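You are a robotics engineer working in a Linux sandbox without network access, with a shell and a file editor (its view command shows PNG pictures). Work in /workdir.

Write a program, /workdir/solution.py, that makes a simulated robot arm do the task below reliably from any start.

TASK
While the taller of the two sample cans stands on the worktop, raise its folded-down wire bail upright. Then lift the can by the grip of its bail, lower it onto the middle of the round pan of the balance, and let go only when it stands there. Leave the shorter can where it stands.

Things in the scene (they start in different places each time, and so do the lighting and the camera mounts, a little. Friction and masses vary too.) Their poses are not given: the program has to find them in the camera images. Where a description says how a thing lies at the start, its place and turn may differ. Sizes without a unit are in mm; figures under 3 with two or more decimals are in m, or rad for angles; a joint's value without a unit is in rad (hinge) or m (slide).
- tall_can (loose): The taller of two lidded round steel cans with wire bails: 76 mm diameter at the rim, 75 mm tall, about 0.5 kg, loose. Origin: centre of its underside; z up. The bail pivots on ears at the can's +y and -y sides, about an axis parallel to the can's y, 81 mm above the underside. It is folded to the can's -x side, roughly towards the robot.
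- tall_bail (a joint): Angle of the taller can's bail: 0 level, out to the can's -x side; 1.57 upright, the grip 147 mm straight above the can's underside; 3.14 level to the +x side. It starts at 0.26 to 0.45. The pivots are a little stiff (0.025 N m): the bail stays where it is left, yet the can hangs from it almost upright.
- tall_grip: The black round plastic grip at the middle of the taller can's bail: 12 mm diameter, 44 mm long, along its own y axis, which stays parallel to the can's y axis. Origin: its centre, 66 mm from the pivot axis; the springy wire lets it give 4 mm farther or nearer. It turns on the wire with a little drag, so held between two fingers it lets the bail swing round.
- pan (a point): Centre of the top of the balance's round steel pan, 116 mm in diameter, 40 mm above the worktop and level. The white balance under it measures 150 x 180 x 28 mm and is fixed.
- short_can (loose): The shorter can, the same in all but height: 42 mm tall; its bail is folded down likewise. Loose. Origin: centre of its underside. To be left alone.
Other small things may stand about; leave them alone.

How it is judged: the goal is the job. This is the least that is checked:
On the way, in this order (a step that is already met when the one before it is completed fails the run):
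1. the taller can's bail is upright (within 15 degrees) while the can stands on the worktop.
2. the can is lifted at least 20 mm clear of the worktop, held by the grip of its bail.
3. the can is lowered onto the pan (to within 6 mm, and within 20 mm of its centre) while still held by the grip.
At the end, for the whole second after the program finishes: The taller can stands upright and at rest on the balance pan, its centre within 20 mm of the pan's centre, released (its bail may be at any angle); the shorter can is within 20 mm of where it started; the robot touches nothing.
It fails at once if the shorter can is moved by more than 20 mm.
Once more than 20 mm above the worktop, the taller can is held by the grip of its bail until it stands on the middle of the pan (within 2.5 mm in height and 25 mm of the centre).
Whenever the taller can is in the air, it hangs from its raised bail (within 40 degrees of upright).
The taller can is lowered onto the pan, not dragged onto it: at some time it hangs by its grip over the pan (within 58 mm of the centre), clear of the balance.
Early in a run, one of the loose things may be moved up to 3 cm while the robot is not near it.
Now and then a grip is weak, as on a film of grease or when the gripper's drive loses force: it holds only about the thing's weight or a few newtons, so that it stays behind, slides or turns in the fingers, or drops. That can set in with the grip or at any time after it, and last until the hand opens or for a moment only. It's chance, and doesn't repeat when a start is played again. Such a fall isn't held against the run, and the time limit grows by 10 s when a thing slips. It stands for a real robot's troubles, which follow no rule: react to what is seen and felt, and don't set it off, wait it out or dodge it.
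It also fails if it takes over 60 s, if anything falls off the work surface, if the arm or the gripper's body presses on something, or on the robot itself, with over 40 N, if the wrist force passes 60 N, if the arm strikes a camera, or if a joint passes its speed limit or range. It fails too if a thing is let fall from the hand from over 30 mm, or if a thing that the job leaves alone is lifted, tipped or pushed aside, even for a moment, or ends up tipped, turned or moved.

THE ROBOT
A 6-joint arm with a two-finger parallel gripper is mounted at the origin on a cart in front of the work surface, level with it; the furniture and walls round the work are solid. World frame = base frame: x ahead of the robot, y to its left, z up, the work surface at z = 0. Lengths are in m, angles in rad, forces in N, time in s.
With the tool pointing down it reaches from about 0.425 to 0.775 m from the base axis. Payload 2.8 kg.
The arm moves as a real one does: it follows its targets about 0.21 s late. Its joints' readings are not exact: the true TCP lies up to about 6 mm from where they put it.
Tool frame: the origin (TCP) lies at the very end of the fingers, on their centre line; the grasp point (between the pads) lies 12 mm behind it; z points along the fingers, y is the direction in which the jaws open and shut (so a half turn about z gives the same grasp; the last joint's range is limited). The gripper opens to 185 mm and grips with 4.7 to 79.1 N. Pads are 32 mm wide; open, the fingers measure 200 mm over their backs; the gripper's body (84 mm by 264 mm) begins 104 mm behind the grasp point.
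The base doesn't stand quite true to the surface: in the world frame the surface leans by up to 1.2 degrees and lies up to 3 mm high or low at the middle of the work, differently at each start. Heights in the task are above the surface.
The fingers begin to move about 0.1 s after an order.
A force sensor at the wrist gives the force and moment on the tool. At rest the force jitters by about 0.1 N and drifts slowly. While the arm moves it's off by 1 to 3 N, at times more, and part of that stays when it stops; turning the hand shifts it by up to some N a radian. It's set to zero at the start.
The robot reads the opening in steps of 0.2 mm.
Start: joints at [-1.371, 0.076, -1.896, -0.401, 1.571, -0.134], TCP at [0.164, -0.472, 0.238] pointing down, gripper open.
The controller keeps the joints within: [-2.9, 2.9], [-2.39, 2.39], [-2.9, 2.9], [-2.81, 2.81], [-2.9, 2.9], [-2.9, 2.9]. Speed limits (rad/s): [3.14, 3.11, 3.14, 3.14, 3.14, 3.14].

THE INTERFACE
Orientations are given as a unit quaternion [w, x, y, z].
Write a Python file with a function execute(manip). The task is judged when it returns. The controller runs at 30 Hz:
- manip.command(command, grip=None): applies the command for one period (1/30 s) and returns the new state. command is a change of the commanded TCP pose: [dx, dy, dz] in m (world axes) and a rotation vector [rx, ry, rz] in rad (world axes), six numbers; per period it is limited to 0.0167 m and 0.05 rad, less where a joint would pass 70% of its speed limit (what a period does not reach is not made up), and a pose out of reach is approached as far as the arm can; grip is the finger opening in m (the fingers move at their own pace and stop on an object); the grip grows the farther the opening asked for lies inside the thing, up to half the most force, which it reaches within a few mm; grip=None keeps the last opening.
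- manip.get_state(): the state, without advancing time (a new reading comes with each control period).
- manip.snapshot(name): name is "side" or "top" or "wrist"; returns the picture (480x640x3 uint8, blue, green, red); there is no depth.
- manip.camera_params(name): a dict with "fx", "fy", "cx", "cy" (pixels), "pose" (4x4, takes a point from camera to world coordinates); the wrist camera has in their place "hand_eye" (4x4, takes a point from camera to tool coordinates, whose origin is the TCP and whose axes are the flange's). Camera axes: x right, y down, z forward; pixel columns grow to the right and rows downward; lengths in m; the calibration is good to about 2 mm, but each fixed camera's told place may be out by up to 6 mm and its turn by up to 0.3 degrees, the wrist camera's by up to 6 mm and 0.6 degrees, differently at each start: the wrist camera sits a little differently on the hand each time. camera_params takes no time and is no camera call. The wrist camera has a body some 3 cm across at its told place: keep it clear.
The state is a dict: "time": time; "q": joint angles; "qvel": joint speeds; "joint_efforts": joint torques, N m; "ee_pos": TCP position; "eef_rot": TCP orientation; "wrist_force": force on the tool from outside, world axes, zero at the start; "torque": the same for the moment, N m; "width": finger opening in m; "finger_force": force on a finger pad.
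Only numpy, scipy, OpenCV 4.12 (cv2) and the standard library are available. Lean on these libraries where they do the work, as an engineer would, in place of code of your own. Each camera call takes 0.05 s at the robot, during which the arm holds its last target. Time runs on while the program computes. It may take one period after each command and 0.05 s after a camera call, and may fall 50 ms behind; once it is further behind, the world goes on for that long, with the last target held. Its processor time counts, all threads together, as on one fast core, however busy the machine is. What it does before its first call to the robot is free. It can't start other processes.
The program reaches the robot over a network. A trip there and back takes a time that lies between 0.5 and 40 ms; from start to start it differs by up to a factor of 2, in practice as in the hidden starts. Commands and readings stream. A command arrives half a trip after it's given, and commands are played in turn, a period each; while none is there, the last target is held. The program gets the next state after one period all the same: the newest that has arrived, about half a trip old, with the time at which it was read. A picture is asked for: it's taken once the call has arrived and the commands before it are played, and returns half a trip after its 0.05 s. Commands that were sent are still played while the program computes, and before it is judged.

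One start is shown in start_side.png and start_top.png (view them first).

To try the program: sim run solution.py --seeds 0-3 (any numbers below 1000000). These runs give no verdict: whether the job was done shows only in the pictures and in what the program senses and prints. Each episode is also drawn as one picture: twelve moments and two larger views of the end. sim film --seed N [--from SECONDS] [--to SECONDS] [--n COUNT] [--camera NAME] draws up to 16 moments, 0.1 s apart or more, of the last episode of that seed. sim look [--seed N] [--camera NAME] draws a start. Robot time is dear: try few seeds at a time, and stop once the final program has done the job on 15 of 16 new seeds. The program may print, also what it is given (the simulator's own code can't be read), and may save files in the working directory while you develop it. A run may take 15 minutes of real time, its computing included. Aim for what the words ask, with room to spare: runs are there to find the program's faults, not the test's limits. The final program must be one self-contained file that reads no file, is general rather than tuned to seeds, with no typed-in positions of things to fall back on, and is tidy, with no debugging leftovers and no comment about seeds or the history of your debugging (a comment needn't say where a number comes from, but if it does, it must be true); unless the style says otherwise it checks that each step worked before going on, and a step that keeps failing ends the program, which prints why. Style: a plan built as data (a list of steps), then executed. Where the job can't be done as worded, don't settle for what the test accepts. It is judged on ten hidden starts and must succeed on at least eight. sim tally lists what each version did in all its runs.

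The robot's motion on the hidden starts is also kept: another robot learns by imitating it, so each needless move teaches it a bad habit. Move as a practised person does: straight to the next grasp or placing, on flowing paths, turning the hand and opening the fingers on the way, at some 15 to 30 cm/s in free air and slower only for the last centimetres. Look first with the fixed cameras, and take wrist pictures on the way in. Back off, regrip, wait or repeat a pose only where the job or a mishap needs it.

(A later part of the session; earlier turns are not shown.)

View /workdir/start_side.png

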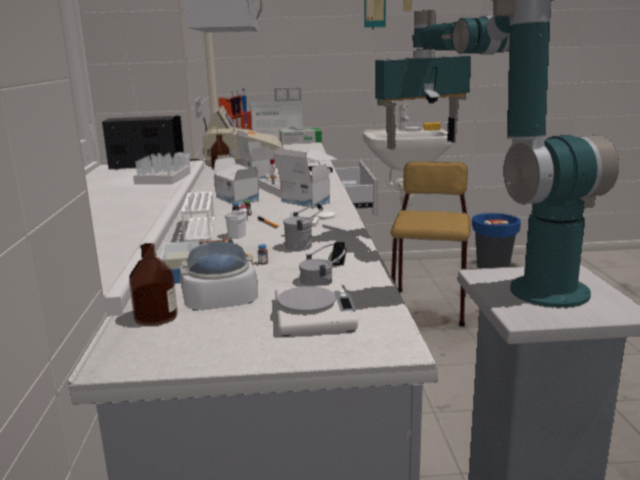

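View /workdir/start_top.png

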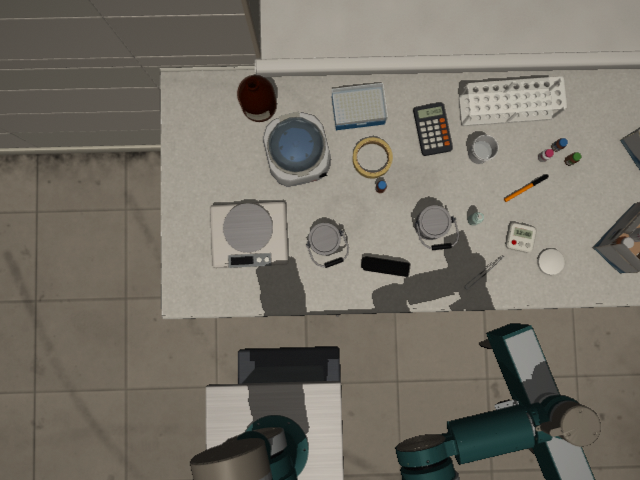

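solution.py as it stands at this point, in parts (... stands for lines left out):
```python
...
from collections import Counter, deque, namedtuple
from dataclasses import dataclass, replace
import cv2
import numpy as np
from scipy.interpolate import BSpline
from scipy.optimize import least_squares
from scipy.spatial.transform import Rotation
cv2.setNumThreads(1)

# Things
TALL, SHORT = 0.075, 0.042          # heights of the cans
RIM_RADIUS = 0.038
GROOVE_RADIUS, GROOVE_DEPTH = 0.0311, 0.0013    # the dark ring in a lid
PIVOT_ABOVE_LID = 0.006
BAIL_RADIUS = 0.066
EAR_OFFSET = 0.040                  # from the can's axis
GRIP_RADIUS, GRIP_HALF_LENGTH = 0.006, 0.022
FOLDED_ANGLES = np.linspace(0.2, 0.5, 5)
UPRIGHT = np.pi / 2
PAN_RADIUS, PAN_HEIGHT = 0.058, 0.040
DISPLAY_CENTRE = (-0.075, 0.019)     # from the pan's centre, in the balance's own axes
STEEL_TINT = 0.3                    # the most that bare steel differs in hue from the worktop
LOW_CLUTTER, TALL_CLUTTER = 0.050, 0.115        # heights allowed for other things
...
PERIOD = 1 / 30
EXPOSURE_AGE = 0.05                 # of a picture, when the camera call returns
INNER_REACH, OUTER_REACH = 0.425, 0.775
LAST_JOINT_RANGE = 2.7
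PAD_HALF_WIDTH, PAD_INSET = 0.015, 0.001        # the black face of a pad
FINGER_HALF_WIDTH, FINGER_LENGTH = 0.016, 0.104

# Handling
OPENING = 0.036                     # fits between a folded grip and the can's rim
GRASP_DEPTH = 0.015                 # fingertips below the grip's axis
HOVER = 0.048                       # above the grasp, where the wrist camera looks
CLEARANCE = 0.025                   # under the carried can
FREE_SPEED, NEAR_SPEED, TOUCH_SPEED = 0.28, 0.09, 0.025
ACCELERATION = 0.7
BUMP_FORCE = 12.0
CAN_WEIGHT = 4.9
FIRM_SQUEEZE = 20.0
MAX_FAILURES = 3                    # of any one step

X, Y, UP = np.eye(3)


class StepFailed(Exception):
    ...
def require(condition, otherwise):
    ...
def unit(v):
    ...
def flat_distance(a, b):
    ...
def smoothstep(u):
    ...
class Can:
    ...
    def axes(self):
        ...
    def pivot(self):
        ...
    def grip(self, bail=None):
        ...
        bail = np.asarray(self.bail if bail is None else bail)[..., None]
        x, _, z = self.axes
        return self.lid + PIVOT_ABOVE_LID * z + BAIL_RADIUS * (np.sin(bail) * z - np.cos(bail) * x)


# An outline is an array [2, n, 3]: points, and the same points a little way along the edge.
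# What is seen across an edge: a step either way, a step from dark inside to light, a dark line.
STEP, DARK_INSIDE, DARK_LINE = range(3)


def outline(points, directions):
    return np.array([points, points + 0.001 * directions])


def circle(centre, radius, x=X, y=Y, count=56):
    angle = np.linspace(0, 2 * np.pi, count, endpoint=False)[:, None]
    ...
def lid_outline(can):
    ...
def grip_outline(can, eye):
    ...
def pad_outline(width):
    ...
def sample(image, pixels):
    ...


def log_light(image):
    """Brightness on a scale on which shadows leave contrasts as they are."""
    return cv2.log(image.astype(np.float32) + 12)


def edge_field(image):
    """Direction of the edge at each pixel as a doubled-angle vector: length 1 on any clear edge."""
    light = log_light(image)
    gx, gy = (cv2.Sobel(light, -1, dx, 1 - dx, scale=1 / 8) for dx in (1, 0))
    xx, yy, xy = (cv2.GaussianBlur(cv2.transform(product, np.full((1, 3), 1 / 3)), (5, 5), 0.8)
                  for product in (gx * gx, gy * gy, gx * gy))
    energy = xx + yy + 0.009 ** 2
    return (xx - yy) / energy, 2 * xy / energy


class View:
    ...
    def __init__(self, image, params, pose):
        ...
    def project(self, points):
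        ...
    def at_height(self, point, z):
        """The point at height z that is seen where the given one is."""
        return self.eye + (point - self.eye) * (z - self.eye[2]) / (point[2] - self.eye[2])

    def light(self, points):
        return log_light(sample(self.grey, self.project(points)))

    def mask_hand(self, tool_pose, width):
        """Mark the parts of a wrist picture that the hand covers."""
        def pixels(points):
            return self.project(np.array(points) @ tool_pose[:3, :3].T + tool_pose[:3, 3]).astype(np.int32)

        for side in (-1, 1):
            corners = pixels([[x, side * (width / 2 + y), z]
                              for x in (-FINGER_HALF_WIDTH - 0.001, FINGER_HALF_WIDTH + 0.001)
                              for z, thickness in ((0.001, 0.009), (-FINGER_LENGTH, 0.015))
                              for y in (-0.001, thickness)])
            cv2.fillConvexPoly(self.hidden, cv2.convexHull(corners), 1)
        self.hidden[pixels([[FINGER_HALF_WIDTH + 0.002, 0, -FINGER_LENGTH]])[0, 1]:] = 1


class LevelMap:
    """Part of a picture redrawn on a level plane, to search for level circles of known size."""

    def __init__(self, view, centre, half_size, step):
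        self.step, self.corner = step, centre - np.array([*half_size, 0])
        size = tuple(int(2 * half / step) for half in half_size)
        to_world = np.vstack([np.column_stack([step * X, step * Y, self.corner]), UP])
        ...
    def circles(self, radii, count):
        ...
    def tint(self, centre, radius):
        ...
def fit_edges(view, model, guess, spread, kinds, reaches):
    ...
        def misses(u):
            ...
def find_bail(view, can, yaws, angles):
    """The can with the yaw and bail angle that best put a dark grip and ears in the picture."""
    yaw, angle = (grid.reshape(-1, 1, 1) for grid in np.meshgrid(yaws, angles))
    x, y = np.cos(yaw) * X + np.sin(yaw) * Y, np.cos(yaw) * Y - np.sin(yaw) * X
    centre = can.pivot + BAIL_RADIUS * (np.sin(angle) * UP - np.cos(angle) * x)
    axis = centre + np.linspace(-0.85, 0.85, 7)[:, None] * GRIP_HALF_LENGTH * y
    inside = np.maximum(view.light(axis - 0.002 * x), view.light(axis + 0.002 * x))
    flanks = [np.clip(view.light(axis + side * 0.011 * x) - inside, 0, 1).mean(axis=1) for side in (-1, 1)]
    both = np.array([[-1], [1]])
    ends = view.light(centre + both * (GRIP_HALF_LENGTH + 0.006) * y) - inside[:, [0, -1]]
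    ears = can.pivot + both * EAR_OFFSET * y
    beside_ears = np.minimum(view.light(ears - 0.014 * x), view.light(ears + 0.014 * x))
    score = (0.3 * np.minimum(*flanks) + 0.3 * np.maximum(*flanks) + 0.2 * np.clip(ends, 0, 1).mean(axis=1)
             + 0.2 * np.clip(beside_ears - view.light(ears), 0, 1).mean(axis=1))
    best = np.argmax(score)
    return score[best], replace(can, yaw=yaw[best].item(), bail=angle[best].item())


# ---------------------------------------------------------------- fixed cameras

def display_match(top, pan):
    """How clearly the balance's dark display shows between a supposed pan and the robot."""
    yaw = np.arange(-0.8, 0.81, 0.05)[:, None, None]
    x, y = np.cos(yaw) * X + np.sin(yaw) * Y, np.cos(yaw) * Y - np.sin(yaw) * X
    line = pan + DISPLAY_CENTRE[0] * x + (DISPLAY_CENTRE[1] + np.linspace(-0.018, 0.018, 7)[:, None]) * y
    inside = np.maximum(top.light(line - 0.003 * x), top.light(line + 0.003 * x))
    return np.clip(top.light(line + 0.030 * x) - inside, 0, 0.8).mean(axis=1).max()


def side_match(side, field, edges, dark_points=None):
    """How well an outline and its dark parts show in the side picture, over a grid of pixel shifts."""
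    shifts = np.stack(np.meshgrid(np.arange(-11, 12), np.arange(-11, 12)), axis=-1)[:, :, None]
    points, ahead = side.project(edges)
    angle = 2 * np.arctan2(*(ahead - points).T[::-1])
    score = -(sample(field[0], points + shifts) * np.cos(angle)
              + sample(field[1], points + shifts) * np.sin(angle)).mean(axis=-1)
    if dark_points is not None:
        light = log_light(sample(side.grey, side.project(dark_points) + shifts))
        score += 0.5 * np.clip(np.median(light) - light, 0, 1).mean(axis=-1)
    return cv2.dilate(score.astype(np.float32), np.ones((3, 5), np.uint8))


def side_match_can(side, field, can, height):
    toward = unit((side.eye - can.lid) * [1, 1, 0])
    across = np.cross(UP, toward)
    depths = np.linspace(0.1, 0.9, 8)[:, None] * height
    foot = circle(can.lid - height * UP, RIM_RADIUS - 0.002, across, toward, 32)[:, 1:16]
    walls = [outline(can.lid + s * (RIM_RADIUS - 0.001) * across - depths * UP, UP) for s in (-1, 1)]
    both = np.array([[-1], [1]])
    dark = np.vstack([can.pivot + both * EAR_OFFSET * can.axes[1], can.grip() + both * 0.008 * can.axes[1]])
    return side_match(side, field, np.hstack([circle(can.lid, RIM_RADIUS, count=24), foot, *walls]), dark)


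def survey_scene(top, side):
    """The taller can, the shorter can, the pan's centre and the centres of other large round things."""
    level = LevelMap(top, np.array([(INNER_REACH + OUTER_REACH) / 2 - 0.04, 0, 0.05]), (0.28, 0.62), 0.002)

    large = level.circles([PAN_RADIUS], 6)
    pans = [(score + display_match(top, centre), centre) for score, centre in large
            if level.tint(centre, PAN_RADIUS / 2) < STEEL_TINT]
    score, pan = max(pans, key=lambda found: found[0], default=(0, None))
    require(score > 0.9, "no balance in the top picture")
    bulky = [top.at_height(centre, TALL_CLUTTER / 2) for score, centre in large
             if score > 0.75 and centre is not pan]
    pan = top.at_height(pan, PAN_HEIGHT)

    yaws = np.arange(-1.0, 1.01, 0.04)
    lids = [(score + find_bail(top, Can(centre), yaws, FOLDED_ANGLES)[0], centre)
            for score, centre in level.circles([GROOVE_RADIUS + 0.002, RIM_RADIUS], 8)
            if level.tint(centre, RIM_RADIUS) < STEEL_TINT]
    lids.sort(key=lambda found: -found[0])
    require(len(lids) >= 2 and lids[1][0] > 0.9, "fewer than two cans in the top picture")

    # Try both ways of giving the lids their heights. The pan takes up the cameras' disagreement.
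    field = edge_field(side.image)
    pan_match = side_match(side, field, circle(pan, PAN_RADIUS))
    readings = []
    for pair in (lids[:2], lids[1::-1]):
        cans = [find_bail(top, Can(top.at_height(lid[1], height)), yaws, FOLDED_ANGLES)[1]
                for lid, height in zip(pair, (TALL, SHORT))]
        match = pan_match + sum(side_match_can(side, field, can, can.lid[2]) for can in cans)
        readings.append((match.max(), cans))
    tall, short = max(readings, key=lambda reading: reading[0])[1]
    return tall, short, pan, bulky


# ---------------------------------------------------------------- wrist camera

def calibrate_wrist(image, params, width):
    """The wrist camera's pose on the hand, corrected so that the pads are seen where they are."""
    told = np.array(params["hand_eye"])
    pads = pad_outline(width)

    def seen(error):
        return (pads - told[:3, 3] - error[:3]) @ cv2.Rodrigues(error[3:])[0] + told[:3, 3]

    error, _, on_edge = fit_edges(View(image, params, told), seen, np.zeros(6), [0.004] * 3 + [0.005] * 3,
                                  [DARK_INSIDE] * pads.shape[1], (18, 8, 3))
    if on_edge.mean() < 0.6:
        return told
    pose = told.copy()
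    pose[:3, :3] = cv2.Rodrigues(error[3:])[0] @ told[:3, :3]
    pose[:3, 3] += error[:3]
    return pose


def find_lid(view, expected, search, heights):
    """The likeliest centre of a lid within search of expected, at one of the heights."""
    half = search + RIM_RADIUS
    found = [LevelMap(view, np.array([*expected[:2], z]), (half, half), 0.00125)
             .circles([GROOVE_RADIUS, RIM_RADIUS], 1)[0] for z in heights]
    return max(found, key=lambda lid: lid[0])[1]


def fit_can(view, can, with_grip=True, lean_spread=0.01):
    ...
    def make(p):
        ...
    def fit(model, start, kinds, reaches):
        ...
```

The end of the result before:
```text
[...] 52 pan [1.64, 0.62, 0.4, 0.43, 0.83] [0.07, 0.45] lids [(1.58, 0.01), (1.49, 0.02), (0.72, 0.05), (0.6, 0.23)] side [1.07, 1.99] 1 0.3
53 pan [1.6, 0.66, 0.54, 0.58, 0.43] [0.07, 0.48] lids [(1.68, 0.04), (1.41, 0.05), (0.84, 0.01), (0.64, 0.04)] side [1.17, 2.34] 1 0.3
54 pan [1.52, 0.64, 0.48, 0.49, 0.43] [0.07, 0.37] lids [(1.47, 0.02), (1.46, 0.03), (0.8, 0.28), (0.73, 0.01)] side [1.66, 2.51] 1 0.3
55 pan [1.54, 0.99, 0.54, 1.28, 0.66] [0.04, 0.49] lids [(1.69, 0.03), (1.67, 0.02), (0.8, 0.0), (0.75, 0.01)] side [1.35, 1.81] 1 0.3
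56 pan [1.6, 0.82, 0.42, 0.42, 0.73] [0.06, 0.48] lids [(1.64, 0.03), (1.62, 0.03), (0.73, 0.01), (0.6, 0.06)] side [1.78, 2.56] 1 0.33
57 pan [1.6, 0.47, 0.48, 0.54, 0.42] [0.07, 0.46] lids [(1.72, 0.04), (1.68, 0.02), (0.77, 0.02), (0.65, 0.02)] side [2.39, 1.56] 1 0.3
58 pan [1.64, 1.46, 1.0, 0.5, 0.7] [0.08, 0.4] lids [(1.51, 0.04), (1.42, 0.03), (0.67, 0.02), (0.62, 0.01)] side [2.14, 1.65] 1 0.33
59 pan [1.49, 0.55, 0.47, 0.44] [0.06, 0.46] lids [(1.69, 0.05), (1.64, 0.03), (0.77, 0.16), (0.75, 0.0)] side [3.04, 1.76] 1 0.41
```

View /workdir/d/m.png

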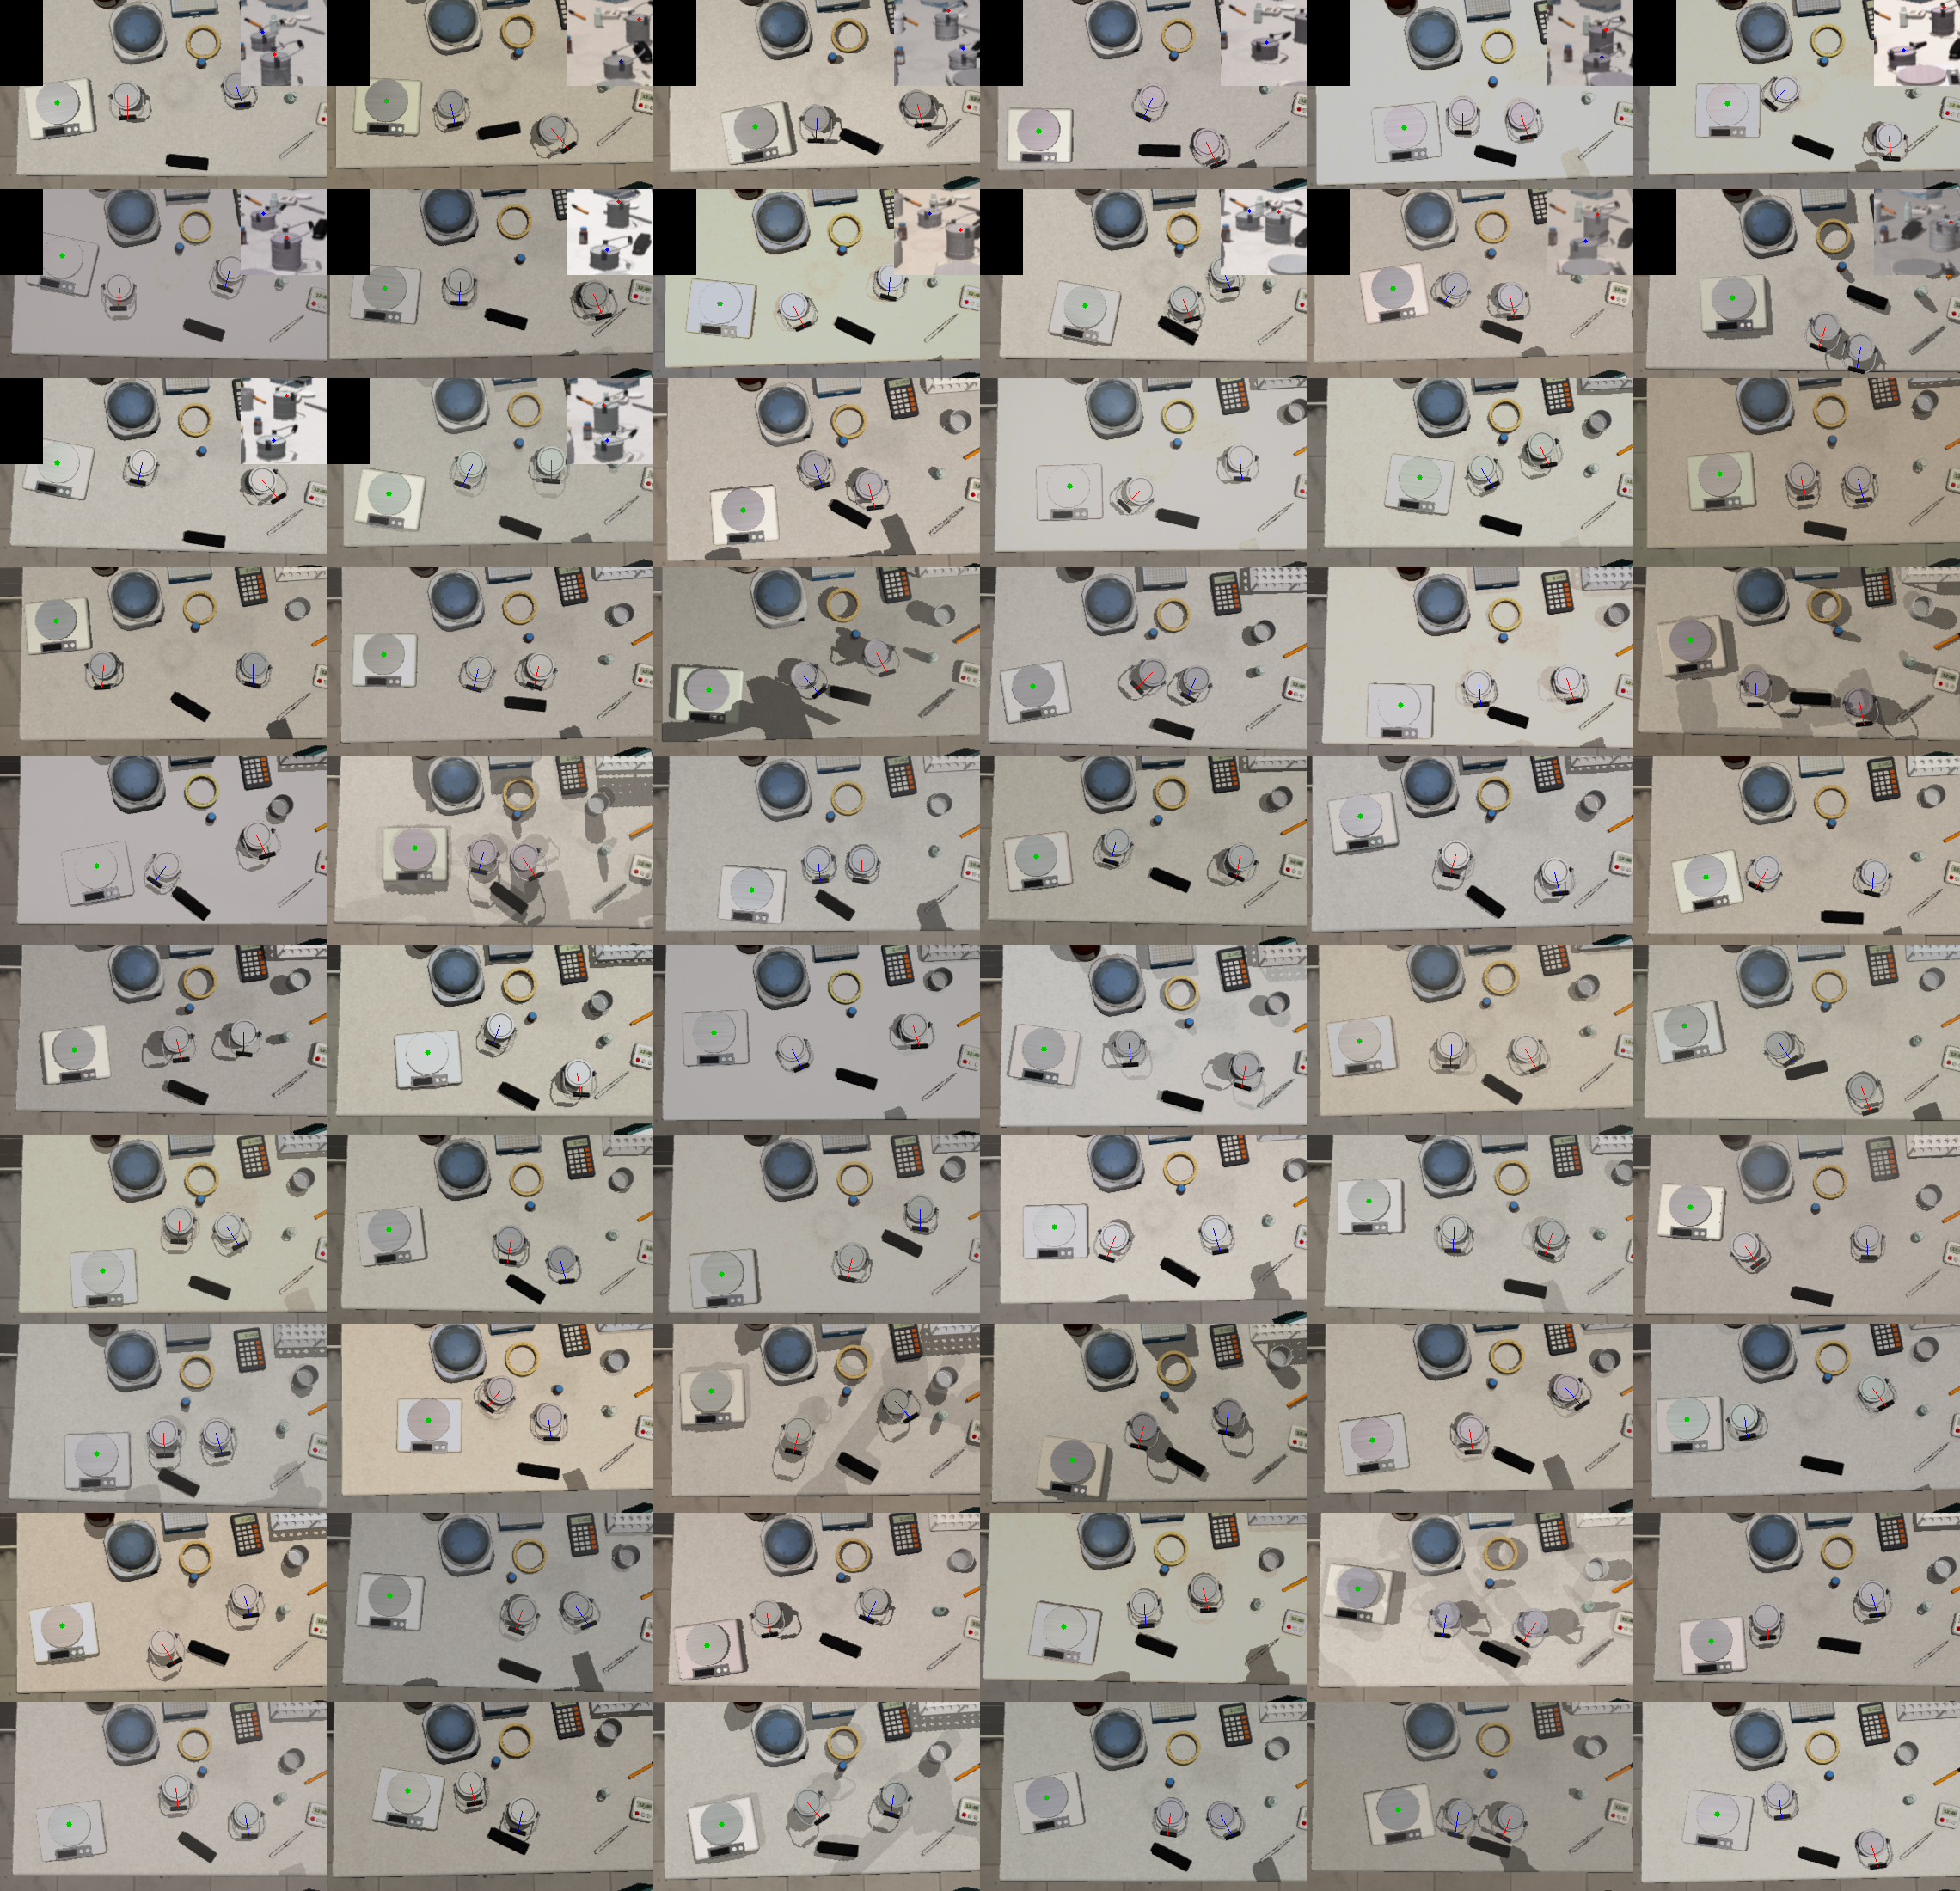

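```bash
cd /workdir; python3 - <<'E'
s=open('solution.py').read()
a=s.index('    large = level.circles');b=s.index('    # Try both ways')
s=s[:a]+'''    yaws = np.arange(-1.0, 1.01, 0.04)
    lids = []
    for ring_score, centre in level.circles([GROOVE_RADIUS + 0.002, RIM_RADIUS], 7):
        if level.tint(centre, RIM_RADIUS) < STEEL_TINT:
            bails = [find_bail(top, Can(top.at_height(centre, z)), yaws, FOLDED_ANGLES) for z in (TALL, SHORT)]
            lids.append(Lid(ring_score + max(score for score, _ in bails), *(can for _, can in bails)))
    lids = sorted(lids, key=lambda lid: -lid.score)[:2]
    require(len(lids) == 2 and lids[1].score > 0.9, "fewer than two cans in the top picture")

    discs = [(score, centre) for score, centre in level.circles([PAN_RADIUS], 6)
             if all(flat_distance(centre, lid.if_tall.lid) > PAN_RADIUS + RIM_RADIUS for lid in lids)]
    score, pan = max(((score + display_match(top, centre), centre) for score, centre in discs
                      if level.tint(centre, PAN_RADIUS / 2) < STEEL_TINT),
                     key=lambda found: found[0], default=(0, None))
    require(score > 0.9, "no balance in the top picture")
    bulky = [top.at_height(centre, TALL_CLUTTER / 2) for score, centre in discs
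             if score > 0.75 and centre is not pan]
    pan = top.at_height(pan, PAN_HEIGHT)

    # Try both ways of giving the lids their heights. The pan takes up the cameras' disagreement.
    field = edge_field(side.image)
    pan_match = side_match(side, field, circle(pan, PAN_RADIUS))
    tall, short = max([(lids[0].if_tall, lids[1].if_short), (lids[1].if_tall, lids[0].if_short)],
                      key=lambda cans: np.max(pan_match + sum(side_match_can(side, field, can) for can in cans)))
    return tall, short, pan, bulky


'''+s[s.index('# ---------------------------------------------------------------- wrist camera'):]
s=s.replace('''def side_match_can(side, field, can, height):
''','''def side_match_can(side, field, can):
    height = can.lid[2]
''')
s=s.replace('''def display_match(''','''Lid = namedtuple("Lid", "score if_tall if_short")


def display_match(''',1)
s=s.replace("np.clip(top.light(line + 0.030 * x) - inside, 0, 0.8)","contrast(top.light(line + 0.030 * x), inside, 0.8)")
s=s.replace('''        return log_light(sample(self.grey, self.project(points)))
''','''        """Log brightness at the points; NaN where they are hidden."""
        pixels = self.project(points)
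        return np.where(sample(self.hidden, pixels), np.nan, log_light(sample(self.grey, pixels)))

    def hide(self, points):
        """Mark the convex hull of the points as covered."""
        cv2.fillConvexPoly(self.hidden, cv2.convexHull(self.project(points).astype(np.int32)), 1)
''')
a=s.index('    def mask_hand');b=s.index('class LevelMap')
s=s[:a]+'''    def hide_hand(self, tool_pose, width):
        """Mark the parts of a wrist picture that the fingers and the gripper's body cover."""
        rotation, tcp = tool_pose[:3, :3], tool_pose[:3, 3]
        half = FINGER_HALF_WIDTH + 0.001
        for side in (-1, 1):
            finger = np.array([[x, side * (width / 2 + y), z] for x in (-half, half)
                               for z, thickness in ((0.001, 0.009), (-FINGER_LENGTH, 0.015))
                               for y in (-0.001, thickness)])
            self.hide(finger @ rotation.T + tcp)
        self.hidden[int(self.project(rotation @ [half, 0, -FINGER_LENGTH] + tcp)[1]):] = 1


'''+s[b:]
s=s.replace('''def edge_field(''','''def contrast(light, dark, limit=1.0):
    return np.nan_to_num(np.clip(light - dark, 0, limit))


def edge_field(''',1)
s=s.replace("np.clip(view.light(axis + side * 0.011 * x) - inside, 0, 1)","contrast(view.light(axis + side * 0.011 * x), inside)")
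s=s.replace("ends = view.light(centre + both * (GRIP_HALF_LENGTH + 0.006) * y) - inside[:, [0, -1]]","ends = contrast(view.light(centre + both * (GRIP_HALF_LENGTH + 0.006) * y), inside[:, [0, -1]])")
s=s.replace("np.clip(ends, 0, 1).mean","ends.mean").replace("np.clip(beside_ears - view.light(ears), 0, 1)","contrast(beside_ears, view.light(ears))")
s=s.replace("np.clip(np.median(light) - light, 0, 1)","contrast(np.median(light), light)")
s=s[:s.index('def find_lid')]+'''def fit_can(view, can, with_grip, reaches, lean_spread):
    """A can that is nearly right, fitted to a wrist picture; None if the picture does not bear it out."""
    def make(p):
        return Can(p[:3], p[3], p[4], tuple(p[5:]))

    def model(p):
        parts = [lid_outline(make(p))]
        return np.hstack(parts + [grip_outline(make(p), view.eye)] if with_grip else parts)

    guess = np.array([*can.lid, can.yaw, can.bail, *can.lean])
    kinds = np.full(model(guess).shape[1], DARK_INSIDE)
    kinds[:CIRCLE_POINTS], kinds[CIRCLE_POINTS:2 * CIRCLE_POINTS] = STEP, DARK_LINE
    spread = [0.005, 0.005, 0.012, 0.1, 0.1, lean_spread, lean_spread]
    p, visible, on_edge = fit_edges(view, model, guess, spread, kinds, reaches)
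    for part in ([kinds != DARK_INSIDE, kinds == DARK_INSIDE] if with_grip else [kinds != DARK_INSIDE]):
        if on_edge[part].sum() < max(0.2 * part.sum(), 0.4 * visible[part].sum()):
            return None
    return make(p)


def locate_lid(view, expected, search, heights, lean_spread=0.01):
    """The can whose lid is within search of where it is expected, near one of the heights; or None."""
    half = search + RIM_RADIUS
    found = [LevelMap(view, np.array([*expected.lid[:2], z]), (half, half), 0.0015)
             .circles([GROOVE_RADIUS, RIM_RADIUS], 1)[0] for z in heights]
    for _, centre in sorted(found, key=lambda lid: -lid[0]):
        can = fit_can(view, replace(expected, lid=centre), False, (5, 3, 2), lean_spread)
        if can is not None:
            return can
    return None


def locate_bail(view, can, yaws, angles, lean_spread=0.01):
    """The can with its bail fitted as well, or None."""
    _, can = find_bail(view, can, yaws, angles)
    return fit_can(view, can, True, (5, 2), lean_spread)


def locate_pan(view, expected):
    """The centre of the pan's top, or None."""
    half = PAN_RADIUS + 0.025
    _, centre = LevelMap(view, expected, (half, half), 0.0015).circles([PAN_RADIUS], 1)[0]
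    centre, visible, on_edge = fit_edges(view, lambda p: circle(p, PAN_RADIUS), centre, [0.004, 0.004, 0.006],
                                         [STEP] * CIRCLE_POINTS, (4, 3, 2))
    return centre if on_edge.sum() >= max(14, 0.5 * visible.sum()) else None


# ---------------------------------------------------------------- arm

def tool_pose(state):
    pose = np.eye(4)
    pose[:3, :3] = Rotation.from_quat(np.roll(state["eef_rot"], -1)).as_matrix()
    pose[:3, 3] = state["ee_pos"]
    return pose


def curve(*controls):
    """Points along the smooth curve that rounds the corners of the control polygon."""
    degree = min(2, len(controls) - 1)
    knots = np.r_[[0] * degree, np.linspace(0, 1, len(controls) - degree + 1), [1] * degree]
    return BSpline(knots, np.array(controls), degree)(np.linspace(0, 1, 120))


def halfway(a, b):
    """A control point between a and b, pushed out if the straight way passes too near the base."""
    middle = (a + b) / 2
    radii = [np.hypot(*p[:2]) for p in (a, b, middle)]
    short_by = max(0.0, min(INNER_REACH + 0.01, (radii[0] + radii[1]) / 2) - radii[2])
    return middle + 1.5 * short_by * unit(middle * [1, 1, 0])


class Arm:
    """The arm with its tool pointing down: keeps the commanded pose and the latest readings."""

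    def __init__(self, manip):
        self.manip = manip
        self.readings = deque([manip.get_state()], maxlen=30)
        pose = tool_pose(self.state)
        self.target, self.yaw = pose[:3, 3], np.arctan2(pose[1, 0], pose[0, 0])
        self.velocity = np.zeros(3)
        self.opening = None
        self.wrist = manip.camera_params("wrist")
        self.hand_eye = np.array(self.wrist["hand_eye"])

    @property
    def state(self):
        return self.readings[-1]

    @property
    def position(self):
        return np.array(self.state["ee_pos"])

    def force(self, periods):
        return np.median([s["wrist_force"] for s in list(self.readings)[-periods:]], axis=0)

    def send(self, target, yaw):
        step = target - self.target
        self.readings.append(self.manip.command([*step, 0.0, 0.0, yaw - self.yaw], self.opening))
        self.target, self.yaw, self.velocity = target, yaw, step / PERIOD

    def wait(self, until, at_most):
        """Hold the target until the condition is met; returns whether it was."""
        for _ in range(round(at_most / PERIOD)):
            if until():
                return True
            self.send(self.target, self.yaw)
        return until()

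    def catch_up(self, within):
        self.wait(lambda: np.linalg.norm(self.position - self.target) < within, 0.6)

    def brake(self):
        while (speed := np.linalg.norm(self.velocity)) > 0.05:
            self.send(self.target + self.velocity * (1 - 0.05 / speed) * PERIOD, self.yaw)

    def yaw_across(self, axis_yaw):
        """The nearest hand yaw that closes the jaws across a grip, given the yaw of its can."""
        turn = (axis_yaw - self.yaw) % np.pi - np.pi / 2
        if abs(self.state["q"][5] - turn) > LAST_JOINT_RANGE:
            turn -= np.sign(turn) * np.pi
        return self.yaw + turn

    def glide(self, path, speed, yaw=None, creep=0.0, stop=None):
        """Follow the path's points, turning to yaw on the way and creeping over its last stretch.

        Returns True as soon as stop() does, and False at the end of the path.
        """
        path = path[np.r_[True, np.linalg.norm(np.diff(path, axis=0), axis=1) > 1e-7]]
        if len(path) < 3:
            return False
        along = np.r_[0, np.cumsum(np.linalg.norm(np.diff(path, axis=0), axis=1))]
        length = along[-1]
        yaws = self.yaw + (0.0 if yaw is None else yaw - self.yaw) * smoothstep(along / (0.85 * length))
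        bend = np.linalg.norm(np.gradient(np.gradient(path, along, axis=0), along, axis=0), axis=1)
        limit = np.minimum(np.sqrt(ACCELERATION / (bend + 1e-6)), TURN_RATE / (np.abs(np.gradient(yaws, along)) + 1e-6))
        limit = np.minimum(limit, np.where(along > length - creep, TOUCH_SPEED, speed))
        limit[-1] = 0.0
        braking = np.minimum.accumulate((limit ** 2 + 2 * ACCELERATION * along)[::-1])[::-1] - 2 * ACCELERATION * along
        done = v = 0.0
        while done < length:
            allowed = np.sqrt(max(np.interp(done + v * PERIOD / 2, along, braking), 0.0))
            v = max(min(v + ACCELERATION * PERIOD, allowed), 0.01)
            done = min(done + v * PERIOD, length)
            self.send(np.array([np.interp(done, along, axis) for axis in path.T]), np.interp(done, along, yaws))
            if stop is not None and stop():
                return True
        return False

    def fixed_view(self, name):
        params = self.manip.camera_params(name)
        return View(self.manip.snapshot(name), params, np.array(params["pose"]))

    def calibrate_wrist(self):
        self.hand_eye = calibrate_wrist(self.manip.snapshot("wrist"), self.wrist, self.state["width"])

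    def wrist_view(self):
        """A wrist picture, placed where the hand was when it was taken; also gives that TCP position."""
        before = self.manip.get_state()
        image = self.manip.snapshot("wrist")
        after = self.manip.get_state()
        self.readings.append(after)
        share = min(1.0, EXPOSURE_AGE / max(after["time"] - before["time"], 1e-3))
        pose = share * tool_pose(before) + (1 - share) * tool_pose(after)
        view = View(image, self.wrist, pose @ self.hand_eye)
        view.hide_hand(pose, after["width"])
        return view, pose[:3, 3]


# ---------------------------------------------------------------- the job

class Job:
    """What is known about the scene, and the steps that act on it."""

    def __init__(self, manip):
        self.arm = Arm(manip)
        self.can = self.short = self.pan = self.bulky = None
        self.worktop = None         # its height where the can stood, once the wrist camera has seen it
        self.hang = None            # from the TCP to the underside of the held can

    def grasp_point(self):
        return self.can.grip() - GRASP_DEPTH * UP

    def holding(self):
        return self.arm.state["width"] > 0.002

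    def keep_hold(self):
        """Stop condition for moves with the can: none, but losing it fails the step."""
        if not self.holding():
            self.can = replace(self.can, lid=self.arm.position + self.hang + TALL * UP)
            raise StepFailed("the grip slipped out of the fingers")
        return False

    def survey(self):
        self.arm.calibrate_wrist()
        top, side = self.arm.fixed_view("top"), self.arm.fixed_view("side")
        self.can, self.short, self.pan, self.bulky = survey_scene(top, side)

    def approach(self):
        """Come in over the grip, with the hand turned to it and the fingers nearly shut."""
        arm = self.arm
        hover = self.grasp_point() + HOVER * UP
        above = hover + min(0.05, 0.25 * flat_distance(arm.target, hover)) * UP
        arm.opening = OPENING
        arm.glide(curve(arm.target, halfway(arm.target, above), above, hover), FREE_SPEED, arm.yaw_across(self.can.yaw))
        arm.catch_up(0.025)

    def sight(self):
        """Measure the can and its bail from close by, and make sure that it is the taller one."""
        view, _ = self.arm.wrist_view()
        can = (locate_lid(view, self.can, 0.045, [self.can.lid[2]])
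               or locate_lid(view, self.can, 0.045, self.can.lid[2] - np.array([0.016, TALL - SHORT])))
        require(can is not None, "no lid where the can should be")
        if self.worktop is None and can.lid[2] < (TALL + SHORT) / 2:
            self.can, self.short = replace(self.short, lid=self.short.lid + (TALL - SHORT) * UP), can
            raise StepFailed("this is the shorter can")
        can = locate_bail(view, can, can.yaw + np.arange(-0.4, 0.41, 0.04), can.bail + np.arange(-0.24, 0.25, 0.06))
        require(can is not None, "no grip at the can")
        if self.worktop is None:
            self.worktop = can.lid[2] - TALL
            self.pan[2] = self.worktop + PAN_HEIGHT
        self.can = can

    def straddle(self):
        """Lower the open fingers to either side of the grip."""
        arm, goal = self.arm, self.grasp_point()
        yaw = arm.yaw_across(self.can.yaw)
        if flat_distance(arm.target, goal) > 0.015 or abs(yaw - arm.yaw) > 0.15:
            arm.glide(curve(arm.target, goal + 0.75 * HOVER * UP), 2 * NEAR_SPEED, yaw)
            arm.catch_up(0.012)
        at_rest = arm.force(5)
        above = np.array([*goal[:2], arm.target[2] - 0.2 * (arm.target[2] - goal[2])])
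        bumped = arm.glide(curve(arm.target, above, goal), NEAR_SPEED, yaw,
                           stop=lambda: np.linalg.norm(arm.force(2) - at_rest) > BUMP_FORCE)
        require(not bumped, "the fingers met something on the way down")
        arm.catch_up(0.008)
        view, _ = arm.wrist_view()
        can = fit_can(view, self.can, True, (6, 3, 2), 0.01)
        require(can is not None and flat_distance(can.grip(), self.can.grip()) < 0.006,
                "the grip is not between the fingers")
        self.can = can

    def grasp(self):
        arm = self.arm
        arm.opening = 0.0
        arm.glide(curve(arm.target, self.grasp_point()), TOUCH_SPEED)
        arm.wait(lambda: arm.state["finger_force"] > FIRM_SQUEEZE or not self.holding(), 0.7)
        require(abs(arm.state["width"] - 2 * GRIP_RADIUS) < 0.004, "the fingers did not close on the grip")
        require(arm.state["finger_force"] > FIRM_SQUEEZE, "the fingers squeeze too weakly")

    def raise_bail(self):
        """Swing the grip round the pivots until it is straight above them."""
        arm, can = self.arm, self.can
        x, _, z = can.axes
        upright = np.arctan2(z[2], -x[2])
        arc = can.grip(np.linspace(can.bail, upright, 60))
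        arm.glide(arc + arm.target - arc[0], NEAR_SPEED, stop=lambda: not self.holding())
        arm.catch_up(0.008)
        require(self.holding(), "the grip slipped out of the fingers")
        view, tcp = arm.wrist_view()
        can = fit_can(view, can, False, (6, 3, 2), 0.01) or can
        self.can = replace(can, bail=upright)
        require(flat_distance(arm.position, can.pivot) < BAIL_RADIUS * np.sin(np.radians(10)),
                "the bail is not upright")
        require(arm.state["finger_force"] > FIRM_SQUEEZE, "the fingers squeeze too weakly")
        self.hang = -(BAIL_RADIUS + PIVOT_ABOVE_LID + TALL - GRASP_DEPTH + BAIL_SAG) * UP

    def carry_height(self):
        """How high above the worktop the can's underside must pass on the straight way to the pan."""
        if flat_distance(self.can.lid, self.pan) < PAN_RADIUS:
            return PAN_HEIGHT + CLEARANCE
        way = np.linspace(self.can.lid, self.pan, 40)[:, :2]
        short_top = SHORT + PIVOT_ABOVE_LID + BAIL_RADIUS * np.sin(FOLDED_ANGLES[-1]) + GRIP_RADIUS
        things = [(self.short.lid, BAIL_RADIUS + 0.04, short_top)] + [(c, 0.11, TALL_CLUTTER) for c in self.bulky]
        tops = [top for centre, radius, top in things
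                if np.linalg.norm(way - centre[:2], axis=1).min() < radius + RIM_RADIUS]
        return max([LOW_CLUTTER] + tops) + CLEARANCE

    def carry(self):
        """Lift the can and take it in one arch to just above the pan."""
        arm = self.arm
        start, end = arm.target, self.pan - self.hang + CLEARANCE * UP
        z = max(self.worktop + self.carry_height() - self.hang[2], start[2] + 0.01)
        first, last = np.array([*start[:2], z]), np.array([*end[:2], z])
        corner = unit(last - first) * min(0.10, flat_distance(first, last) / 3)
        arm.glide(curve(start, first, first + corner, halfway(first, last), last - corner, last, end),
                  FREE_SPEED, stop=self.keep_hold)
        arm.catch_up(0.02)
        self.keep_hold()

    def sight_pan(self):
        """Measure the pan past the hanging can; where it does not show, the top camera's place stands."""
        view, tcp = self.arm.wrist_view()
        underside = tcp + self.hang
        view.hide(np.vstack([circle(underside + z * UP, RIM_RADIUS + 0.003)[0] for z in (0, TALL)]))
        pan = locate_pan(view, self.pan)
        if pan is not None:
            self.pan = pan

    def set_down(self):
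        """Lower the can until the pan takes its weight."""
        arm = self.arm
        hanging = arm.force(15)[2]

        def supported():
            self.keep_hold()
            return arm.force(3)[2] - hanging > 0.7 * CAN_WEIGHT

        contact = self.pan - self.hang
        above = np.array([*contact[:2], max(arm.target[2] - 0.005, contact[2])])
        touched = arm.glide(curve(arm.target, above, contact - OVERTRAVEL * UP), NEAR_SPEED,
                            creep=OVERTRAVEL + 0.008, stop=supported)
        require(touched, "the can met nothing where the pan should be")
        arm.send(np.array([*arm.target[:2], arm.position[2]]), arm.yaw)
        arm.wait(self.keep_hold, 0.2)
        require(supported(), "the can still hangs from the hand")
        self.can = replace(self.can, lid=arm.position + self.hang + TALL * UP)

    def release(self):
        arm = self.arm
        arm.opening = OPENING
        require(arm.wait(lambda: arm.state["width"] > 2 * GRIP_RADIUS + 0.008, 1.0), "the fingers do not open")
        arm.glide(curve(arm.target, arm.target + HOVER * UP), 2 * NEAR_SPEED)
        arm.catch_up(0.012)

    def inspect(self):
        view, _ = self.arm.wrist_view()
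        can = locate_lid(view, self.can, 0.03, [self.can.lid[2]])
        require(can is not None, "the can does not stand where it was put")
        self.can = can
        require(flat_distance(can.lid, self.pan) < 0.016, "the can stands off the pan's middle")

    # Remedies, run after a step has failed

    def nothing(self):
        """The step is simply tried again."""

    def loosen(self):
        """Open the fingers where they are, to grip afresh."""
        self.arm.opening = OPENING
        self.arm.wait(lambda: self.arm.state["width"] > 2 * GRIP_RADIUS + 0.008, 1.0)

    def find_can_again(self):
        """Let go, rise clear of the bail and search round the can's last known place."""
        arm = self.arm
        arm.brake()
        self.loosen()
        worktop = self.worktop or 0.0
        lid_z = min(self.can.lid[2], worktop + TALL + PAN_HEIGHT * (flat_distance(self.can.lid, self.pan) < 0.15))
        clear = lid_z + PIVOT_ABOVE_LID + BAIL_RADIUS - GRASP_DEPTH + HOVER
        arm.glide(curve(arm.target, np.array([*arm.target[:2], max(arm.target[2], clear)])), 2 * NEAR_SPEED)
        arm.catch_up(0.005)
        view, _ = arm.wrist_view()
        can = locate_lid(view, self.can, 0.07, worktop + TALL + np.array([0, 0.5, 1]) * PAN_HEIGHT, 0.15)
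        can = can and locate_bail(view, can, can.yaw + np.arange(-1.55, 1.56, 0.05), np.arange(-0.1, 3.25, 0.07), 0.15)
        require(can is not None, "the can is not standing anywhere near the hand")
        self.can = can


Step = namedtuple("Step", "name action remedy resume_at")

PLAN = [
    Step("survey", Job.survey, Job.nothing, "survey"),
    Step("approach", Job.approach, Job.nothing, "approach"),
    Step("sight the can", Job.sight, Job.nothing, "approach"),
    Step("straddle the grip", Job.straddle, Job.find_can_again, "approach"),
    Step("grasp", Job.grasp, Job.find_can_again, "approach"),
    Step("raise the bail", Job.raise_bail, Job.find_can_again, "approach"),
    Step("carry", Job.carry, Job.find_can_again, "approach"),
    Step("sight the pan", Job.sight_pan, Job.nothing, "sight the pan"),
    Step("set down", Job.set_down, Job.find_can_again, "approach"),
    Step("release", Job.release, Job.nothing, "release"),
    Step("inspect", Job.inspect, Job.find_can_again, "approach"),
]


def execute(manip):
    job = Job(manip)
    names = [step.name for step in PLAN]
    failures = Counter()
    index = 0
    while index < len(PLAN):
        step = PLAN[index]
        try:
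            step.action(job)
            index += 1
        except StepFailed as failure:
            failures[step.name] += 1
            print(f"'{step.name}' failed: {failure}")
            try:
                require(failures[step.name] < MAX_FAILURES, f"'{step.name}' keeps failing: {failure}")
                step.remedy(job)
            except StepFailed as reason:
                print(f"Giving up: {reason}")
                return
            index = names.index(step.resume_at)
    print("Done: the taller can stands on the pan.")
'''
s=s.replace("count=56","count=CIRCLE_POINTS").replace("STEP, DARK_INSIDE, DARK_LINE = range(3)\n","STEP, DARK_INSIDE, DARK_LINE = range(3)\nCIRCLE_POINTS = 56\n")
s=s.replace("ACCELERATION = 0.7\n","ACCELERATION = 0.7\nTURN_RATE = 1.2\nOVERTRAVEL = 0.025                  # how far below the expected contact the pan is felt for\n").replace("BAIL_RADIUS = 0.066\n","BAIL_RADIUS = 0.066\nBAIL_SAG = 0.002                    # under the can's weight\n")
open('solution.py','w').write(s)
E
cat > mkdev.py <<'E'
# builds dev.py = solution.py + recording harness
import sys
extra=open(sys.argv[1]).read() if len(sys.argv)>1 else ''
open('dev.py','w').write(open('solution.py').read()+'''
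import pickle, time, traceback
np.set_printoptions(precision=4,suppress=True,linewidth=200)
REC={'log':[],'pics':[],'steps':[],'views':[]}
class Spy:
    def __init__(s,m): s.m=m; s.p=np.array(m.get_state()['ee_pos'])
    def __getattr__(s,k): return getattr(s.m,k)
    def command(s,c,g=None):
        g=HOOK(s,g)
        st=s.m.command(c,g); s.p=s.p+np.array(c[:3]); REC['log'].append((s.p,g,st)); return st
    def snapshot(s,n):
        a=s.m.get_state(); im=s.m.snapshot(n); REC['pics'].append((n,im,s.m.camera_params(n),a,s.m.get_state(),REC.get('now'))); return im
def HOOK(s,g): return g
_fe=fit_edges
def fit_edges(view,model,guess,spread,kinds,reaches):
    r=_fe(view,model,guess,spread,kinds,reaches)
    REC['views'].append((len(REC['pics'])-1,view.project(model(r[0])[0]),r[1],r[2],r[0],np.array(guess)))
    return r
def _wrap(f):
    def g(job):
        t0=job.arm.manip.get_state()['time']; c=time.process_time(); REC['now']=f.__name__; REC['job']=job
        try: f(job)
        finally:
            st=job.arm.state
            REC['steps'].append((f.__name__,t0,job.can,job.pan,job.worktop,job.hang)); REC['he']=job.arm.hand_eye
            if job.can is not None: print(f"{t0:5.2f} {f.__name__:14s} lid {job.can.lid} yaw {job.can.yaw:.3f} bail {job.can.bail:.3f} lean {np.round(job.can.lean,2)} pan {job.pan} tcp {job.arm.position} F {job.arm.force(3).round(1)} w {st['width']:.4f} ff {st['finger_force']:.0f}")
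    return g
PLAN=[s._replace(action=_wrap(s.action),remedy=_wrap(s.remedy)) for s in PLAN]
_ex=execute
def execute(manip):
    try: _ex(Spy(manip))
    except Exception: traceback.print_exc(file=__import__('sys').stdout)
    REC.pop('job',None); REC['steps']=[(a,b,c and vars(c),*r) for a,b,c,*r in REC['steps']]
    key='%d'%abs(REC['pics'][1][2]['pose'][0][3]*1e6) if len(REC['pics'])>1 else 'x'
    print('rec',key)
    pickle.dump(REC,open(f'/workdir/d/run_{key}.pkl','wb'))
'''+extra)
E
cat > show.py <<'E'
import pickle,sys,cv2,numpy as np
rows=[]
for key in sys.argv[1:]:
    R=pickle.load(open(f'd/run_{key}.pkl','rb'));ims=[]
    for i,p in enumerate(R['pics']):
        if p[0]!='wrist' or i==0: continue
        im=cv2.resize((255*(p[1]/255)**.7).astype(np.uint8),None,fx=2,fy=2)
        vs=[v for v in R['views'] if v[0]==i]
        for v in vs[-1:]:
            for q,a,b in zip(*v[1:4]): cv2.circle(im,tuple(int(c*2+1) for c in q),2,(0,255,0) if b else (0,0,255) if a else (255,0,0),-1)
        im=cv2.resize(im[200:800,300:900],(400,400),interpolation=cv2.INTER_AREA); cv2.putText(im,f'{key} {p[5]}',(5,15),0,.5,(0,255,255)); ims.append(im)
    ims+=[ims[0]*0]*(-len(ims)%5); rows+=[np.hstack(ims[i:i+5]) for i in range(0,len(ims),5)]
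cv2.imwrite('d/m.png',np.vstack(rows))
E
cat > t3.py <<'E'
import pickle,time,numpy as np,solution as S
log,pics=pickle.load(open('d/p2.pkl','rb'))
n,im,p,a,b=pics[2];T=S.calibrate_wrist(im,p,b['width'])
top,side=[S.View(x[1],x[2],x[2]['pose']) for x in pics[:2]]
can,sh,pan,bu=S.survey_scene(top,side);print(can,pan)
for k in (6,7,8,9,12):
    n,im,p,a,b=pics[k];t=time.time();P=S.tool_pose(b);v=S.View(im,p,P@T);v.hide_hand(P,b['width'])
    c=S.locate_lid(v,can,.045,[.075]);t1=time.time()
    c2=c and S.locate_bail(v,c, c.yaw + np.arange(-0.4, 0.41, 0.04), c.bail + np.arange(-0.24, 0.25, 0.06));print(k,c and c.lid,c2,t1-t,time.time()-t1)
n,im,p,a,b=pics[13];P=S.tool_pose(b);v=S.View(im,p,P@T);v.hide_hand(P,b['width']);print(S.locate_pan(v,pan))
E
python3 t3.py
```

```text
Can(lid=array([ 0.52705195, -0.04545522,  0.075     ]), yaw=0.040000000000000924, bail=0.35, lean=(0.0, 0.0)) [0.51304623 0.1479859  0.04      ]
6 [ 0.52598198 -0.03212232  0.07348062] Can(lid=array([ 0.52687752, -0.03068384,  0.07019276]), yaw=np.float64(0.07531586248457171), bail=np.float64(0.3179067080927909), lean=(np.float64(-0.008668847493974594), np.float64(0.004205013454498002))) 0.0571591854095459 0.04550361633300781
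7 [ 0.5240738  -0.0364156   0.07125709] Can(lid=array([ 0.52425043, -0.03625258,  0.07045691]), yaw=np.float64(0.07759037986042408), bail=np.float64(0.3157429668467488), lean=(np.float64(0.0008514434552327863), np.float64(0.0069194020399656305))) 0.04889059066772461 0.021285533905029297
8 [ 0.5238774  -0.06788018  0.07975676] None 0.04102516174316406 0.02277517318725586
9 [ 0.52580305 -0.05922171  0.07174859] Can(lid=array([ 0.52606163, -0.05918348,  0.07079992]), yaw=np.float64(0.07606713896847023), bail=np.float64(0.31201024135393496), lean=(np.float64(0.01534589950732262), np.float64(0.0072534680936320334))) 0.04992818832397461 0.03557109832763672
12 [ 0.52593438 -0.05920347  0.07171441] Can(lid=array([ 0.52602559, -0.05918431,  0.07148025]), yaw=np.float64(0.09207444381387213), bail=np.float64(0.30654554445470683), lean=(np.float64(0.006865055467397158), np.float64(0.010761600035277371))) 0.05212688446044922 0.036119937896728516
[0.50450295 0.14435724 0.04136723]
```

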